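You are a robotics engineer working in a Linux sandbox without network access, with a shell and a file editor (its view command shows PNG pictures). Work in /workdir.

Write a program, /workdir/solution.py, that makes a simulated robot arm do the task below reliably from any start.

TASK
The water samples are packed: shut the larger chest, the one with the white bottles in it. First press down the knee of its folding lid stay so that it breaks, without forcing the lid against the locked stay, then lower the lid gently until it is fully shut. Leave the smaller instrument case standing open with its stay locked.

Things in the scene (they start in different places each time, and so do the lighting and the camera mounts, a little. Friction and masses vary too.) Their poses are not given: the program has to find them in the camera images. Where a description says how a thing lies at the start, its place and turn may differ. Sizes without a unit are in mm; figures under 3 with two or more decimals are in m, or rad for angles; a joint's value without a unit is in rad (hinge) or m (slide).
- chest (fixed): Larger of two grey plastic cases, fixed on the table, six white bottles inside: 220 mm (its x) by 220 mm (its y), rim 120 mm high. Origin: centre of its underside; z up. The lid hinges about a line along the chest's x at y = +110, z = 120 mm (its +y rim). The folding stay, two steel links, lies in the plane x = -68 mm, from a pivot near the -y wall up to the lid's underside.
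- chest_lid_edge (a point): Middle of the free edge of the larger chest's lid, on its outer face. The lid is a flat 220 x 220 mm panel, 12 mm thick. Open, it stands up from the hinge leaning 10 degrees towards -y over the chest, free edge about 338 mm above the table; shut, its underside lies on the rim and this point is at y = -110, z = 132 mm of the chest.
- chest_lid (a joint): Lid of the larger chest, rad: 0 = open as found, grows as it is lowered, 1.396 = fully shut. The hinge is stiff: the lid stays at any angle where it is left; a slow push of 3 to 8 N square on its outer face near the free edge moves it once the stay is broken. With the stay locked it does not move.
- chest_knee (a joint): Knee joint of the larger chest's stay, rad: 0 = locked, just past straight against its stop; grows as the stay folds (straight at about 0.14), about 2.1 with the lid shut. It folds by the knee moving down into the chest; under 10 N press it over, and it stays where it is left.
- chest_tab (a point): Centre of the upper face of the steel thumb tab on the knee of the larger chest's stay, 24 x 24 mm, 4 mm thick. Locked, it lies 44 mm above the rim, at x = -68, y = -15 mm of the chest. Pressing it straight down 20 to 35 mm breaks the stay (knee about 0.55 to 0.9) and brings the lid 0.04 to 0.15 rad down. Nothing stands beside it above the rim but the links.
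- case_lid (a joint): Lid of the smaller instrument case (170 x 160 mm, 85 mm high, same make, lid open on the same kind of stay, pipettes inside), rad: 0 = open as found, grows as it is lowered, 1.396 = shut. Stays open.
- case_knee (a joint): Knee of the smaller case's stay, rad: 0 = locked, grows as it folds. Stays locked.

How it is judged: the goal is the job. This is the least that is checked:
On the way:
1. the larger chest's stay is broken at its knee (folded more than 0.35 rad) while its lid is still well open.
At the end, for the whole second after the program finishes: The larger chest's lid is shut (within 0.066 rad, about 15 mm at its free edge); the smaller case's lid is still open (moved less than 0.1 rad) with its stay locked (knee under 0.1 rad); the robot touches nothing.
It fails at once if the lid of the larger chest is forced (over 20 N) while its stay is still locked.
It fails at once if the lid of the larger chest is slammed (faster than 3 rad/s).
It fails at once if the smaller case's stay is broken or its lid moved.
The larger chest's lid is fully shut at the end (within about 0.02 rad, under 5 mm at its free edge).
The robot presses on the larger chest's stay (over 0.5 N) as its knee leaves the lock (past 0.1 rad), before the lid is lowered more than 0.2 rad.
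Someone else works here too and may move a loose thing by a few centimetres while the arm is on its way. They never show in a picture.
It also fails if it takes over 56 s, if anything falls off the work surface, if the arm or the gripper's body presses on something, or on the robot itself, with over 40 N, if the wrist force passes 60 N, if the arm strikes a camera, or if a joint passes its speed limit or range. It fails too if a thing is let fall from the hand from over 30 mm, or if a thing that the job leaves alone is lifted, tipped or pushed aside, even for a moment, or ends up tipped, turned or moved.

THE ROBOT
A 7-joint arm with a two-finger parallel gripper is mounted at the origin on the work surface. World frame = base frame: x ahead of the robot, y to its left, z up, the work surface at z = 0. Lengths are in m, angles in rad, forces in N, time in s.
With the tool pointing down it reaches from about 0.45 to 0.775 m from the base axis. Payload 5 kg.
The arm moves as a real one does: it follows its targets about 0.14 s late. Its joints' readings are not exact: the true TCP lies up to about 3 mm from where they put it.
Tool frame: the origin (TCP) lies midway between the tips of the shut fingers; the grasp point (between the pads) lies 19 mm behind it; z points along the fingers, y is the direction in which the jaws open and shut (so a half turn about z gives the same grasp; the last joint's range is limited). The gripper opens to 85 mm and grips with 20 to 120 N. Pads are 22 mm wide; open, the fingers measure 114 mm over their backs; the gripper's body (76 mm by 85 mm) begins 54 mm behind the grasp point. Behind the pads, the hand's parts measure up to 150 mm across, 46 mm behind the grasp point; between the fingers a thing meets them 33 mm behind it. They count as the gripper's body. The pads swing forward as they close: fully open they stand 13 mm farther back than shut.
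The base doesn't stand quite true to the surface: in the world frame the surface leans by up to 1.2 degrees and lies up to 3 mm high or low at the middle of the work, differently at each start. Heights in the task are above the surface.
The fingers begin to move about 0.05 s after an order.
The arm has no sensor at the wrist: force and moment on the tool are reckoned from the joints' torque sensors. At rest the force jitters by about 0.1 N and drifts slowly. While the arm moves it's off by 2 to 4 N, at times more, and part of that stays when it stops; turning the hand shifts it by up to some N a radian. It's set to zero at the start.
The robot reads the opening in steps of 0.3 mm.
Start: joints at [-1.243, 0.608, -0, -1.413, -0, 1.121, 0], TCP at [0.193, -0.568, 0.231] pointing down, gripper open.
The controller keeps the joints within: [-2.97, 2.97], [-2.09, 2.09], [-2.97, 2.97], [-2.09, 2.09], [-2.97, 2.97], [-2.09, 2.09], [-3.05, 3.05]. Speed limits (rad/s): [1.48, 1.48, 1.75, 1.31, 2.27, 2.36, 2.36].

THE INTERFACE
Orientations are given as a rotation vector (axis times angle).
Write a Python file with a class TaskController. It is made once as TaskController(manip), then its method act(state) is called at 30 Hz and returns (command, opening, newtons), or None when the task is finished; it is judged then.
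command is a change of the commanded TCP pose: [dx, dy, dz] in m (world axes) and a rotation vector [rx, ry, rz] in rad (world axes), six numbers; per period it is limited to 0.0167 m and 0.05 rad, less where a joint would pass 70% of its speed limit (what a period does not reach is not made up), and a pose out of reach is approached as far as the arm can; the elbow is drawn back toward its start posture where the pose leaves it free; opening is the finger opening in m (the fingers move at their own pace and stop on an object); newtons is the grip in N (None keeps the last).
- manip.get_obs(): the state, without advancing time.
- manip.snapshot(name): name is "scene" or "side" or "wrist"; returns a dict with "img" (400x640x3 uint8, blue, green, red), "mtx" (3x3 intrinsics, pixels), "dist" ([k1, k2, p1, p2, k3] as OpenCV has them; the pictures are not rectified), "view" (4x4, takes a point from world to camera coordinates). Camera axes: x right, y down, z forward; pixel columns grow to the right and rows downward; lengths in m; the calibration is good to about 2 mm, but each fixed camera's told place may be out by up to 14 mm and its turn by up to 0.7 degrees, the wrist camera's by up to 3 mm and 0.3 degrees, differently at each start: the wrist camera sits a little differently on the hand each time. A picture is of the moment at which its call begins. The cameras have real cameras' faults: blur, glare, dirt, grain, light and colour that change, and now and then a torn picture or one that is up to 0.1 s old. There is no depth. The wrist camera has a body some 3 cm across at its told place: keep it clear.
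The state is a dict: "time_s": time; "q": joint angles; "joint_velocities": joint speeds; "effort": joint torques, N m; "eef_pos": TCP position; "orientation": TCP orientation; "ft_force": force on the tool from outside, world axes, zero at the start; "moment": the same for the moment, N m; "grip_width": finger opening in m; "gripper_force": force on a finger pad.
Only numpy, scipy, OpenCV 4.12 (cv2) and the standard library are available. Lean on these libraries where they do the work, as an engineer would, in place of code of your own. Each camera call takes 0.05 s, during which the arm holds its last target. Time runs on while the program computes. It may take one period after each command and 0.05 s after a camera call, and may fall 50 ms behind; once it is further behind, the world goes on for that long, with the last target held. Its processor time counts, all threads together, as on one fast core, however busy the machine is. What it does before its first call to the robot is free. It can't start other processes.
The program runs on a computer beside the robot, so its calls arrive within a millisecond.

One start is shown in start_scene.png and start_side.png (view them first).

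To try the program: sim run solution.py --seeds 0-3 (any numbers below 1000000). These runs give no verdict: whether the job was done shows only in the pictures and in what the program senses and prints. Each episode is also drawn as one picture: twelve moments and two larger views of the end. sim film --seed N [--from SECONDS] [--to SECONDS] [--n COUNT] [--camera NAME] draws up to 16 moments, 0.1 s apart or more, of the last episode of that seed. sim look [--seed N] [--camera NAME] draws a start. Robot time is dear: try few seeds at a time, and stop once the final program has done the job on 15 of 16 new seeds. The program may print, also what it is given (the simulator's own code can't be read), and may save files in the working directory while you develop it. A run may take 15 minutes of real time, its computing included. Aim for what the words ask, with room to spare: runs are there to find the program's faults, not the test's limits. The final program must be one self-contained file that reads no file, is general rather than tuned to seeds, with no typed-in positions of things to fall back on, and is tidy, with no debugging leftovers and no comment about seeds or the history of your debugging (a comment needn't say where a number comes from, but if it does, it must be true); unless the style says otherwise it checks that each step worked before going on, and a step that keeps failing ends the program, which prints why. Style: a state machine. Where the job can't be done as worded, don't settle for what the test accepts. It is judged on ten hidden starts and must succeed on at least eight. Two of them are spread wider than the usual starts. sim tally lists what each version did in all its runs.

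View /workdir/start_scene.png

View /workdir/start_side.png

```bash
cd /workdir; ls -la; sim --help; sim run --help; sim look --help; sim film --help; nproc; python3 -V
```

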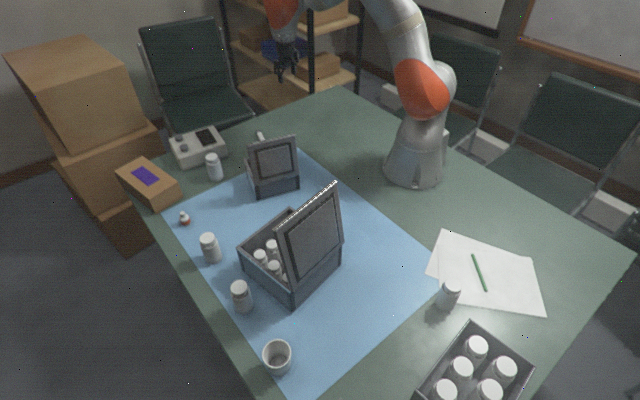

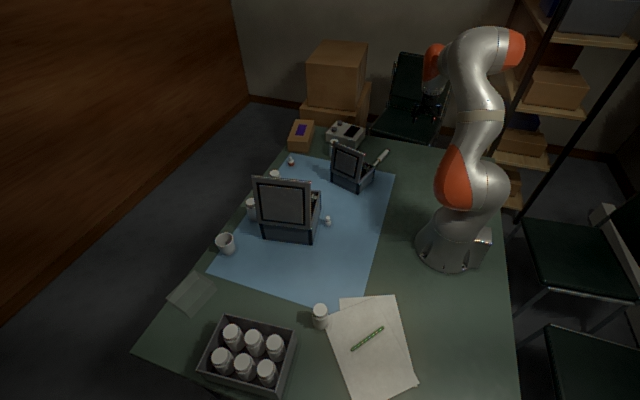

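```text
total 748
drwxr-xr-x  3 agent agent   4096 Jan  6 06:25 .
drwxr-xr-x 23 root  root    4096 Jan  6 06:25 ..
drwxr-xr-x  2 agent agent   4096 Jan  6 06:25 pics
-rw-r--r--  1 agent agent 452418 Jan  1  1970 start_scene.png
-rw-r--r--  1 agent agent 298724 Jan  1  1970 start_side.png
usage: sim [-h] {run,look,film,tally} ...

positional arguments:
  {run,look,film,tally}

options:
  -h, --help            show this help message and exit
usage: sim run [-h] [--seeds SEEDS] [--film] program

positional arguments:
  program

options:
  -h, --help     show this help message and exit
  --seeds SEEDS
  --film
usage: sim look [-h] [--seed SEED] [--camera CAMERA]

options:
  -h, --help       show this help message and exit
  --seed SEED
  --camera CAMERA
usage: sim film [-h] [--seed SEED] [--from START] [--to STOP] [--n N]
                [--camera CAMERA]

options:
  -h, --help       show this help message and exit
  --seed SEED
  --from START
  --to STOP
  --n N
  --camera CAMERA
4
Python 3.13.15
```

```bash
cd /workdir; for s in 0 1 2 3; do sim look --seed $s; done; sim look --seed 0 --camera wrist; ls -la pics; sim tally; python3 -c "import cv2,scipy,numpy;print(cv2.__version__,scipy.__version__,numpy.__version__)"; python3 -c "import matplotlib"
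```

```text
picture: /workdir/pics/look_1.png
picture: /workdir/pics/look_2.png
picture: /workdir/pics/look_3.png
picture: /workdir/pics/look_4.png
picture: /workdir/pics/look_5.png
total 1840
drwxr-xr-x 2 agent agent   4096 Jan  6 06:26 .
drwxr-xr-x 3 agent agent   4096 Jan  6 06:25 ..
-rw-r--r-- 1 agent agent 557314 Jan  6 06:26 look_1.png
-rw-r--r-- 1 agent agent 374618 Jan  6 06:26 look_2.png
-rw-r--r-- 1 agent agent 360916 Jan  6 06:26 look_3.png
-rw-r--r-- 1 agent agent 363968 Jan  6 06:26 look_4.png
-rw-r--r-- 1 agent agent 207905 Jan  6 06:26 look_5.png
no runs yet
4.12.0 1.16.1 2.3.5
Traceback (most recent call last):
  File "<string>", line 1, in <module>
    import matplotlib
ModuleNotFoundError: No module named 'matplotlib'
```

View /workdir/pics/look_1.png

View /workdir/pics/look_2.png

View /workdir/pics/look_3.png

View /workdir/pics/look_4.png

View /workdir/pics/look_5.png

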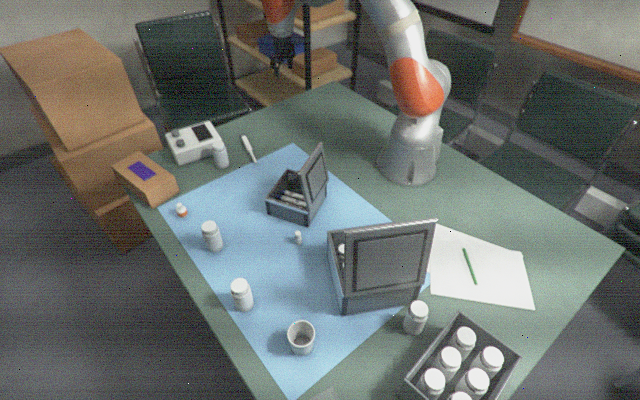

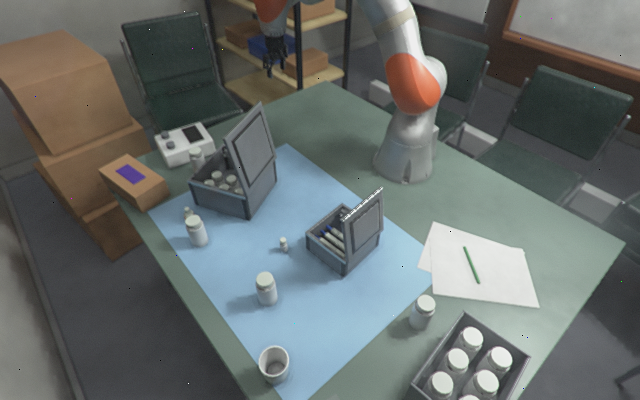

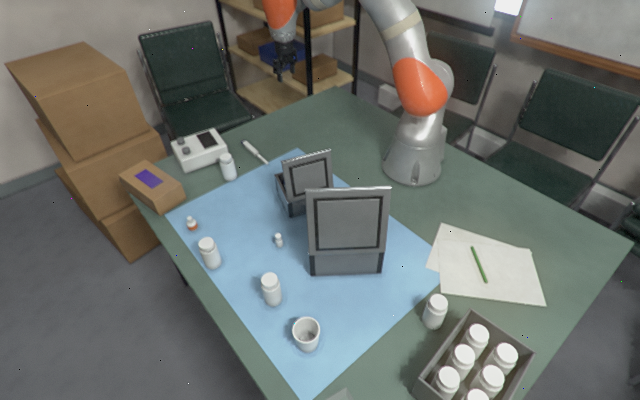

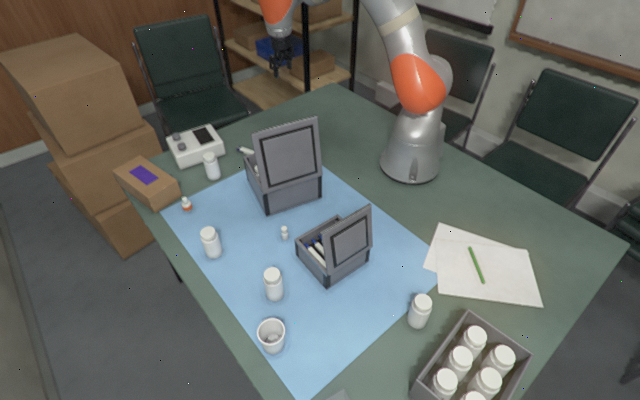

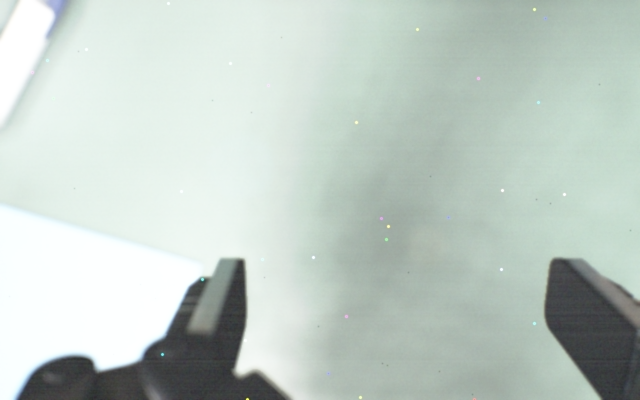

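```bash
cd /workdir; mkdir -p data; cat > grab.py <<'E'
import numpy as np, pickle, time, os
class TaskController:
    def __init__(s, m): s.m=m
    def act(s, st):
        d={'st':st}
        for n in ('scene','side','wrist'):
            d[n]=[s.m.snapshot(n) for _ in range(3)]
        k=len([f for f in os.listdir('/workdir/data') if f.startswith('g')])
        pickle.dump(d,open(f'/workdir/data/g{k}.pkl','wb'))
        np.set_printoptions(precision=4,suppress=True)
        if k==0:
          print(st)
          for n in ('scene','side','wrist'): print(n,d[n][0]['mtx'],d[n][0]['dist'],np.linalg.inv(d[n][0]['view']))
        return None
E
time sim run grab.py --seeds 0-1; ls data
```

```text
seed 0: ran (1.75 s)
  peaks (forces smoothed over 0.04 s; joint_speed as a share of its limit): {'wrist_N': 0.03, 'joint_speed': 0.0}
  printed:
    {'time_s': 0.0, 'q': array([-1.243 ,  0.6078,  0.    , -1.4132,  0.    ,  1.1206,  0.    ]), 'joint_velocities': array([-0.0011, -0.0003, -0.0011, -0.0002,  0.0004,  0.001 ,  0.    ]), 'effort': array([ -0.1732, -57.7985,  -0.5084,  24.0877,  -0.6529,  -0.0471,
             0.006 ]), 'eef_pos': array([ 0.1932, -0.568 ,  0.2313]), 'orientation': array([ 2.5541, -1.8292,  0.    ]), 'ft_force': array([0., 0., 0.]), 'moment': array([-0.0016, -0.001 , -0.0024]), 'gripper_force': 0.0, 'grip_width': 0.085398}
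    scene [[366.18   0.   321.49]
     [  0.   366.23 195.12]
     [  0.     0.     1.  ]] [-0.033   0.0374  0.0003 -0.0001 -0.013 ] [[-0.77    0.4426 -0.4596  1.0027]
     [ 0.6377  0.558  -0.5309  0.6531]
     [ 0.0215 -0.7019 -0.7119  0.9926]
     [ 0.      0.      0.      1.    ]]
    side [[290.2444   0.     327.5333]
     [  0.     290.2444 199.1056]
     [  0.       0.       1.    ]] [0. 0. 0. 0. 0.] [[-0.9405 -0.2505  0.2297  0.249 ]
     [-0.3395  0.6616 -0.6686  0.8151]
     [ 0.0155 -0.7067 -0.7073  1.0053]
     [ 0.      0.      0.      1.    ]]
    wrist [[492.    0.  319.6]
     [  0.  492.  169. ]
     [  0.    0.    1. ]] [ 0.16 -0.22  0.    0.    0.  ] [[-0.947  -0.3091 -0.0876  0.2367]
     [-0.3213  0.9096  0.2633 -0.6276]
     [-0.0017  0.2774 -0.9607  0.3742]
     [ 0.      0.      0.      1.    ]]
seed 1: ran (1.75 s)
  peaks (forces smoothed over 0.04 s; joint_speed as a share of its limit): {'wrist_N': 0.03, 'joint_speed': 0.0}
2 run
g0.pkl
g1.pkl

real	0m5.465s
user	0m0.025s
sys	0m0.004s
```

```bash
cd /workdir; cat > v.py <<'E'
import pickle,cv2,numpy as np
r=[]
for k,(a,b) in enumerate([((290,180),(250,150)),((160,80),(260,100))]):
    d=pickle.load(open(f'data/g{k}.pkl','rb'))
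    r.append(np.hstack([cv2.resize(np.mean([s['img'] for s in d[n]],0).astype('uint8')[y:y+170,x:x+170],None,fx=4,fy=4,interpolation=cv2.INTER_CUBIC) for n,(x,y) in (('scene',a),('side',b))]))
cv2.imwrite('t.png',np.vstack(r))
E
python3 v.py
```

View /workdir/t.png

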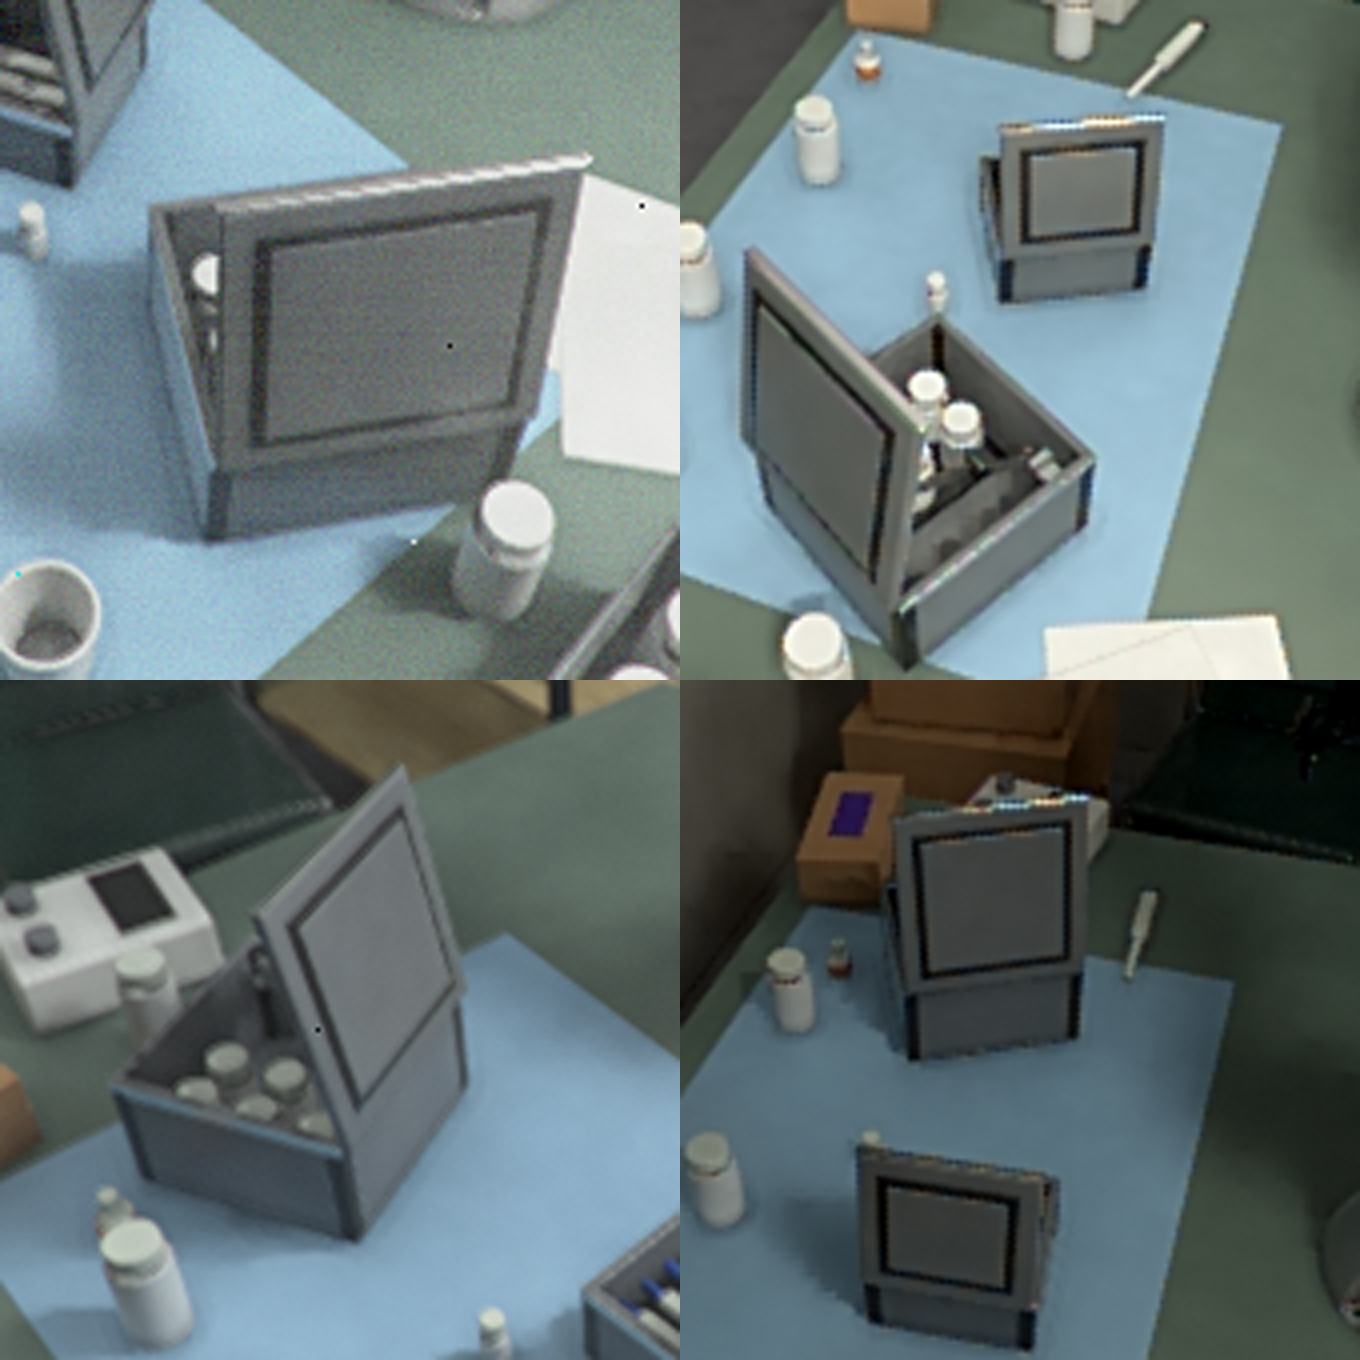

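```bash
cd /workdir; sed -i 's/range(3)/range(2)/' grab.py; sim run grab.py --seeds 2-13 | tail -3; ls data
cat > vis.py <<'E'
import cv2
import numpy as np
from scipy import ndimage, optimize
from scipy.spatial.transform import Rotation as Rot

OPEN = 1.396
LID_T = 0.012

class Case:
    def __init__(s, sx, sy, h):
        s.sx, s.sy, s.h = sx, sy, h
    def lid_frame(s, a):
        R = Rot.from_euler('x', -a).as_matrix()
        return R, np.array([0, s.sy/2, s.h])
    def lid_point(s, p, a):
        R, o = s.lid_frame(a)
        return np.asarray(p) @ R.T + o
    def segments(s, a):
        x, y, h = s.sx/2, s.sy/2, s.h
        def ring(x, y0, y1, z):
            c = np.array([[-x,y0,z],[x,y0,z],[x,y1,z],[-x,y1,z]])
            return np.stack([c, np.roll(c,-1,0)],1)
        def box(x,y0,y1,z0,z1):
            lo, hi = ring(x,y0,y1,z0), ring(x,y0,y1,z1)
            return lo, hi, np.stack([lo[:,0],hi[:,0]],1)
        body = np.concatenate(box(x,-y,y,0,h))
        lid = s.lid_point(np.concatenate(box(x,-s.sy,0,0,LID_T)[:2]), a)
        return np.concatenate([body,lid])
    def samples(s, a, step):
        P, D = [], []
        for p, q in s.segments(a):
            L = np.linalg.norm(q-p); n = max(int(L/step),1)
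            P.append(p + np.outer((np.arange(n)+.5)/n, q-p)); D.append(np.tile((q-p)/L,(n,1)))
        return np.concatenate(P), np.concatenate(D)
    def visible(s, P, eye, a):
        R, o = s.lid_frame(a)
        x, y, e = s.sx/2, s.sy/2, 0.001
        def hit(P, eye, lo, hi):
            d = eye - P
            d = np.where(abs(d)<1e-9, 1e-9, d)
            t0, t1 = (np.array(lo)+e-P)/d, (np.array(hi)-e-P)/d
            return np.maximum(np.minimum(t0,t1).max(-1),0) < np.maximum(t0,t1).min(-1)
        return ~(hit(P,eye,[-x,-y,-.01],[x,y,s.h]) | hit((P-o)@R,(eye-o)@R,[-x,-s.sy,0],[x,0,LID_T]))

CHEST = Case(.22,.22,.12); SMALL = Case(.17,.16,.085)

class View:
    def __init__(s, snap):
        s.K = np.array(snap['mtx']); s.T = np.array(snap['view'])
        s.img = cv2.undistort(cv2.medianBlur(snap['img'],3), s.K, np.array(snap['dist']))
        s.eye = np.linalg.inv(s.T)[:3,3]
        s.M = s.K @ s.T[:3]
        f = cv2.GaussianBlur(np.log(s.img.astype(np.float32)+20),(0,0),0.8)
        s.gx = cv2.Sobel(f,-1,1,0,scale=1/8); s.gy = cv2.Sobel(f,-1,0,1,scale=1/8)
    def project(s, P):
        h = P @ s.M[:,:3].T + s.M[:,3]
        return h[...,:2]/np.maximum(h[...,2:],1e-3)
    def edge_maps(s, spread):
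        out=[]
        for k in range(8):
            c, n = np.cos(k*np.pi/8), np.sin(k*np.pi/8)
            across = np.linalg.norm(s.gy*np.float32(c)-s.gx*np.float32(n),axis=2)
            along = np.linalg.norm(s.gx*np.float32(c)+s.gy*np.float32(n),axis=2)
            m = np.clip((across-2*along)/0.08,0,1)
            m = cv2.GaussianBlur(m,(0,0),1.0)
            m = cv2.dilate(m,cv2.getStructuringElement(cv2.MORPH_ELLIPSE,(2*spread+1,)*2))
            m[[0,-1]]=0; m[:,[0,-1]]=0
            out.append(m)
        out=np.array(out)
        return out-0.5*out.mean(0)

def rz(a): return Rot.from_euler('z',a).as_matrix()

def search(views, maps, case):
    xs=np.arange(.32,.86,.012); ys=np.arange(-.48,.481,.012); yaws=np.radians(np.arange(-180,180,6))
    P,D=case.samples(OPEN,.04)
    B=9
    vols=[]
    for v,m in zip(views,maps):
        vol=np.zeros((len(yaws),len(xs),len(ys)),np.float32)
        G=np.stack(np.meshgrid(xs,ys,[0],indexing='ij'),-1)[:,:,0]
        Gh=(G@v.M[:,:3].T+v.M[:,3]).astype(np.float32)
        for k,a in enumerate(yaws):
            R=rz(a)
            for j in range(0,len(ys),27):
                c=G[:,j:j+27].mean((0,1))
                ok=case.visible(P,(v.eye-c)@R,OPEN)
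                p=P[ok]@R.T; d=D[ok]@R.T
                t=v.project(c+p+.01*d)-v.project(c+p)
                b=np.round(np.arctan2(t[:,1],t[:,0])/np.pi*8).astype(np.int32)%8
                ph=(p@v.M[:,:3].T).astype(np.float32)
                g=Gh[:,j:j+27,None]
                w=1/(g[...,2]+ph[:,2])
                u=np.clip((g[...,0]+ph[:,0])*w+.5,0,639).astype(np.int32)
                r=np.clip((g[...,1]+ph[:,1])*w+.5,0,399).astype(np.int32)
                vol[k,:,j:j+27]=m.ravel()[(b*400+r)*640+u].mean(-1)
        vols.append(vol)
    tot=sum(ndimage.maximum_filter(v,(1,3,3)) for v in vols)/len(vols)
    tot=tot+0.1*sum(vols)/len(vols)
    pk=np.argwhere(tot==ndimage.maximum_filter(tot,(5,7,7),mode='wrap'))
    pk=pk[np.argsort(-tot[tuple(pk.T)])][:6]
    return [(xs[i],ys[j],yaws[k],tot[k,i,j]) for k,i,j in pk]

def draw(v,case,R,o,a=OPEN,col=(0,0,255),img=None,sc=1):
    P,D=case.samples(a,.006); P=P[case.visible(P,(v.eye-o)@R,a)]
    for u in v.project(P@R.T+o): cv2.circle(img,tuple(np.round((u+.5)*sc-.5).astype(int).clip(-9999,9999).tolist()),0 if sc==1 else 1,col,-1)
E
cat > t1.py <<'E'
from vis import *
import pickle,time
ims=[]
for k in range(14):
    d=pickle.load(open(f'data/g{k}.pkl','rb'))
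    t=time.process_time()
    vs=[View(d[n][0]) for n in ('scene','side')]; ms=[v.edge_maps(2) for v in vs]
    c=search(vs,ms,CHEST); s=search(vs,ms,SMALL)
    f=lambda c:' | '.join('%.3f %.3f %4.0f %.2f'%(x,y,np.degrees(a),q) for x,y,a,q in c[:3])
    print(k,f(c),'\n     ',f(s),round(time.process_time()-t,1))
    im=vs[0].img.copy()
    for cs,p in((CHEST,c[0]),(SMALL,s[0])): draw(vs[0],cs,rz(p[2]),np.array([p[0],p[1],0]),img=im)
    ims.append(im[70:350,150:480])
ims+= [ims[0]*0]
cv2.imwrite('t.png',np.vstack([np.hstack(ims[i:i+5]) for i in (0,5,10)]))
E
python3 t1.py
```

View /workdir/t.png

```text
seed 13: ran (1.6 s)
  peaks (forces smoothed over 0.04 s; joint_speed as a share of its limit): {'wrist_N': 0.02, 'joint_speed': 0.0}
12 run
g0.pkl
g1.pkl
g10.pkl
g11.pkl
g12.pkl
g13.pkl
g2.pkl
g3.pkl
g4.pkl
g5.pkl
g6.pkl
g7.pkl
g8.pkl
g9.pkl
0 0.488 0.288  -30 0.70 | 0.488 0.288  150 0.44 | 0.488 0.288 -120 0.43 
      0.476 -0.096   30 0.74 | 0.476 -0.096 -150 0.54 | 0.476 -0.096  -60 0.53 0.7
1 0.596 -0.288   30 0.67 | 0.596 -0.288  108 0.44 | 0.596 -0.276  -66 0.43 
      0.476 0.144    6 0.72 | 0.584 -0.348   24 0.58 | 0.476 0.144 -174 0.51 0.7
2 0.500 0.144  -42 0.74 | 0.500 0.144 -126 0.56 | 0.500 0.144  144 0.53 
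      0.464 -0.120  -18 0.62 | 0.476 0.144  -48 0.52 | 0.668 -0.468  -18 0.46 0.7
3 0.464 -0.216  -24 0.67 | 0.488 -0.024 -180 0.45 | 0.464 -0.216 -108 0.44 
      0.548 0.144   -6 0.68 | 0.440 -0.252  -18 0.57 | 0.560 0.144 -180 0.49 0.7
4 0.596 -0.252   18 0.69 | 0.596 -0.252  -72 0.50 | 0.596 -0.252  108 0.48 
      0.464 0.336  -24 0.65 | 0.572 -0.300   12 0.53 | 0.596 -0.228 -162 0.45 0.7
5 0.656 0.108   -6 0.66 | 0.644 0.108  174 0.46 | 0.644 0.108 -102 0.46 
      0.560 -0.156  -18 0.70 | 0.560 -0.144 -108 0.51 | 0.620 0.072  -24 0.50 0.7
6 0.524 -0.084   -6 0.67 | 0.548 0.120  174 0.45 | 0.512 -0.096  -96 0.44 
      0.572 0.144    0 0.66 | 0.536 -0.132   -6 0.52 | 0.440 -0.132  -24 0.50 0.7
7 0.548 0.084   -6 0.71 | 0.548 0.084 -102 0.45 | 0.560 0.072 -180 0.44 
      0.548 -0.216  -18 0.68 | 0.560 0.048    0 0.53 | 0.536 -0.228   72 0.51 0.7
8 0.536 0.252   24 0.70 | 0.536 0.264  -66 0.47 | 0.560 -0.300  -18 0.46 
      0.572 -0.276  -18 0.71 | 0.512 0.240   24 0.55 | 0.560 -0.288   72 0.52 0.7
9 0.632 -0.108   30 0.69 | 0.632 -0.120 -150 0.52 | 0.632 -0.120  -60 0.52 
      0.608 0.156   -6 0.65 | 0.656 -0.144   30 0.55 | 0.608 -0.072 -162 0.48 0.7
10 0.536 0.168  -30 0.70 | 0.524 0.156 -126 0.50 | 0.512 0.168   48 0.46 
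      0.632 -0.192   -6 0.70 | 0.620 -0.192   78 0.47 | 0.620 -0.204 -102 0.46 0.7
11 0.548 0.288  -24 0.72 | 0.536 0.288 -114 0.44 | 0.536 -0.324  -18 0.44 
      0.584 -0.312   -6 0.62 | 0.548 0.264  -24 0.54 | 0.560 -0.324   72 0.52 0.7
12 0.608 -0.288    6 0.68 | 0.596 -0.288   90 0.49 | 0.608 -0.288  -84 0.44 
      0.524 0.252  -12 0.72 | 0.644 -0.336   24 0.53 | 0.620 -0.336    6 0.53 0.7
13 0.536 -0.216    6 0.71 | 0.548 -0.216   96 0.51 | 0.524 -0.048 -174 0.48 
      0.476 0.192    0 0.67 | 0.536 -0.300   12 0.52 | 0.476 0.192 -174 0.48 0.7
```

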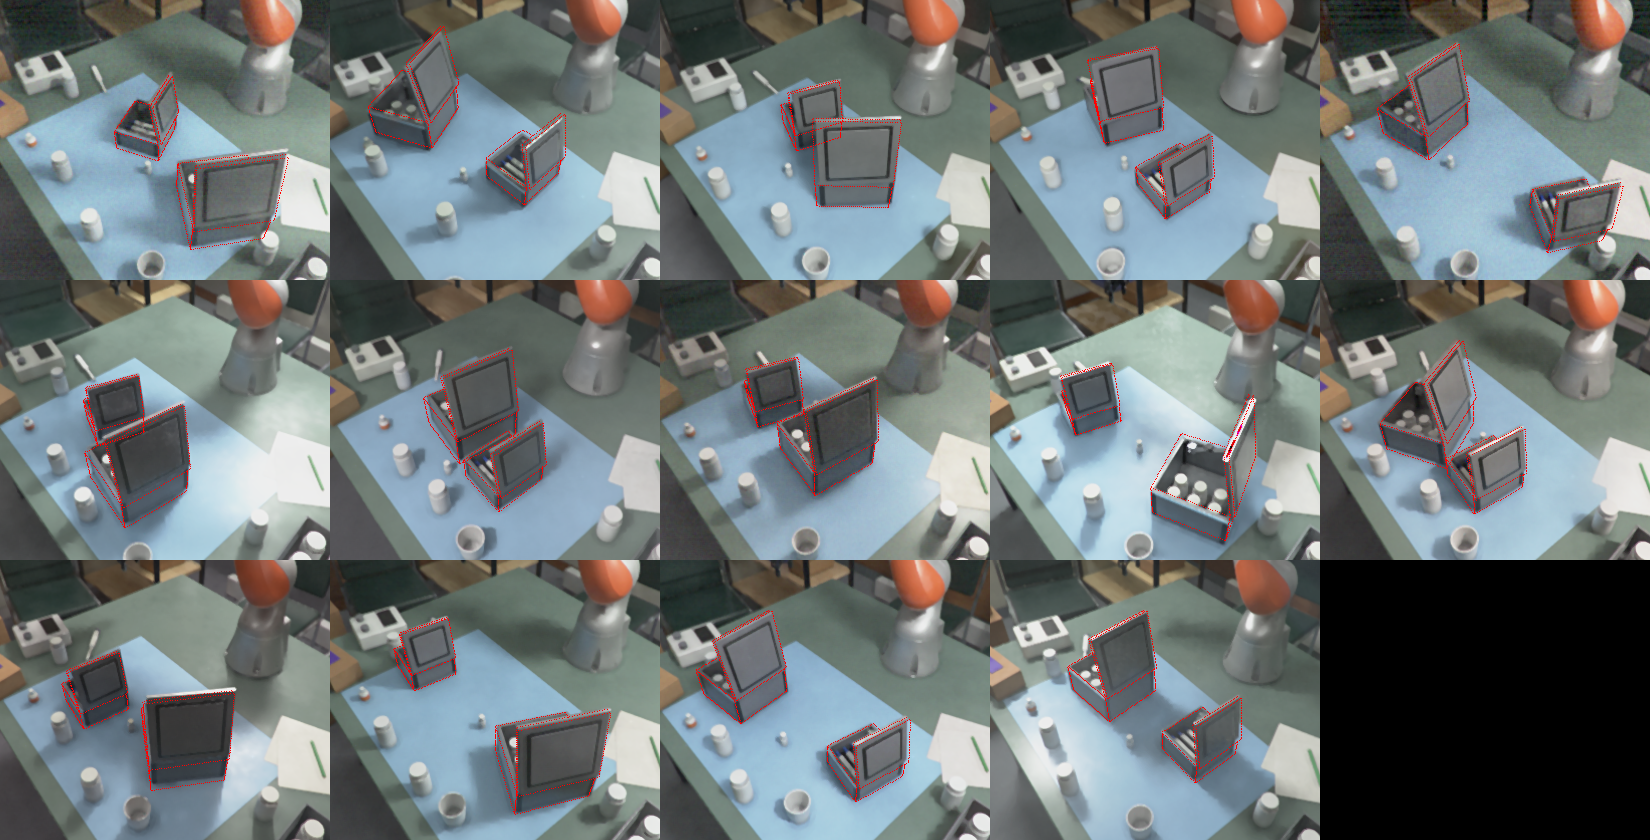

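```bash
cd /workdir; cat vis.py > ex.py; cat >> ex.py <<'E'
import pickle,os
def tool(tilt,spin):
    base=np.array([[0,-1,0],[-1,0,0],[0,0,-1.]])
    return Rot.from_euler('x',tilt,degrees=True).as_matrix()@base@rz(np.radians(spin))
class TaskController:
    def __init__(s,m): s.m=m; s.g=s.run()
    def act(s,st):
        s.st=st
        c=next(s.g,None)
        return None if c is None else (c,0.0,40)
    def move(s,p,R,v=.25):
        p0=np.array(s.st['eef_pos']); R0=Rot.from_rotvec(s.st['orientation'])
        w=(Rot.from_matrix(R)*R0.inv()).as_rotvec()
        n=int(30*1.57*max(np.linalg.norm(p-p0)/v,np.linalg.norm(w)/.9))+5
        for d in np.diff((1-np.cos(np.linspace(0,np.pi,n+1)))/2): yield np.r_[(p-p0)*d,w*d]
        for i in range(12): yield np.zeros(6)
        print('%.1f'%s.st['time_s'],'err',(s.st['eef_pos']-p)*1e3,'rot',np.degrees((Rot.from_matrix(R)*Rot.from_rotvec(s.st['orientation']).inv()).magnitude()).round(2),'q',s.st['q'],'F',s.st['ft_force'])
    def run(s):
        np.set_printoptions(precision=2,suppress=True)
        sn=[s.m.snapshot(n) for n in('scene','side')]
        vs=[View(x) for x in sn]; ms=[v.edge_maps(2) for v in vs]
        x,y,a,q=search(vs,ms,CHEST)[0]; o=np.array([x,y,0]); C=rz(a)
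        yield np.zeros(6)
        tab=o+C@[-.068,-.015,.164]
        yield from s.move(s.st['eef_pos']+[0,0,.19],Rot.from_rotvec(s.st['orientation']).as_matrix(),.4)
        out=[]
        for t,sp,b,dx in((20,0,.27,.04),(20,0,.15,0),(20,0,.06,0),(20,60,.06,0)):
            R=C@tool(t,sp)
            yield from s.move(tab-R[:,2]*b+C[:,0]*dx,R,.35)
            out.append((s.m.snapshot('wrist'),s.st))
        k=len([f for f in os.listdir('/workdir/data') if f.startswith('e')])
        pickle.dump(dict(c=(x,y,a),w=out,f=sn),open(f'/workdir/data/e{k}.pkl','wb'))
E
sim run ex.py --seeds 0-1; python3 -c "
import pickle,cv2,numpy as np
cv2.imwrite('t.png',np.hstack([np.vstack([w[0]['img'] for w in pickle.load(open(f'data/e{k}.pkl','rb'))['w']]) for k in (0,1)]))"
```

View /workdir/t.png

```text
seed 0: ran (12.11 s, 0.54 s of it while the program computed)
  peaks (forces smoothed over 0.04 s; joint_speed as a share of its limit): {'wrist_N': 2.12, 'joint_speed': 0.7}
  printed:
    2.0 err [-0.   -0.01 -0.04] rot 0.0 q [-1.24  0.5   0.   -1.1   0.    1.55 -0.  ] F [ 0.89  1.21 -2.46]
    6.1 err [-0.   -0.    0.04] rot 0.0 q [-0.13 -0.03  0.44 -1.81  0.27  1.12  2.32] F [ 2.56 -1.35 -0.02]
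    7.3 err [-0.01 -0.    0.03] rot 0.0 q [ 0.09  0.09  0.4  -1.99  0.21  0.78  2.46] F [ 2.03 -1.03  0.54]
    8.3 err [-0.02  0.01  0.01] rot 0.0 q [ 0.21  0.28  0.35 -2.02  0.14  0.55  2.52] F [ 1.99 -1.41  2.06]
    10.8 err [-0.13 -0.12 -0.43] rot 3.75 q [ 1.09  0.33 -0.68 -2.02  0.67  0.67  3.05] F [ 2.51 -5.27 -0.02]
seed 1: ran (10.42 s, 0.56 s of it while the program computed)
  peaks (forces smoothed over 0.04 s; joint_speed as a share of its limit): {'wrist_N': 2.35, 'joint_speed': 0.7}
  printed:
    2.0 err [ 0.   -0.   -0.05] rot 0.0 q [-1.24  0.5   0.   -1.1   0.    1.55  0.  ] F [-0.52  0.6  -0.19]
    4.6 err [-73.98   6.74 -23.78] rot 4.47 q [-0.69  1.04  0.16 -0.25  0.    2.09  0.48] F [-0.76  0.77 -2.18]
    5.6 err [-0.02  0.    0.04] rot 0.0 q [-0.67  1.14  0.16 -0.31  0.01  2.01  0.47] F [0.52 0.2  0.09]
    6.7 err [ 2.5  -4.07 12.44] rot 0.0 q [-0.68  1.03  0.15 -0.7   0.03  1.73  0.46] F [ 2.    1.37 -1.04]
    9.1 err [-0.02  0.01 -0.04] rot 0.0 q [-0.63  1.02 -0.01 -0.75  0.15  1.69  1.46] F [-2.39  0.22 -0.15]
seed 0 drawn, picture: /workdir/pics/film_16_0.png
seed 1 drawn, picture: /workdir/pics/film_16_1.png
2 run
```

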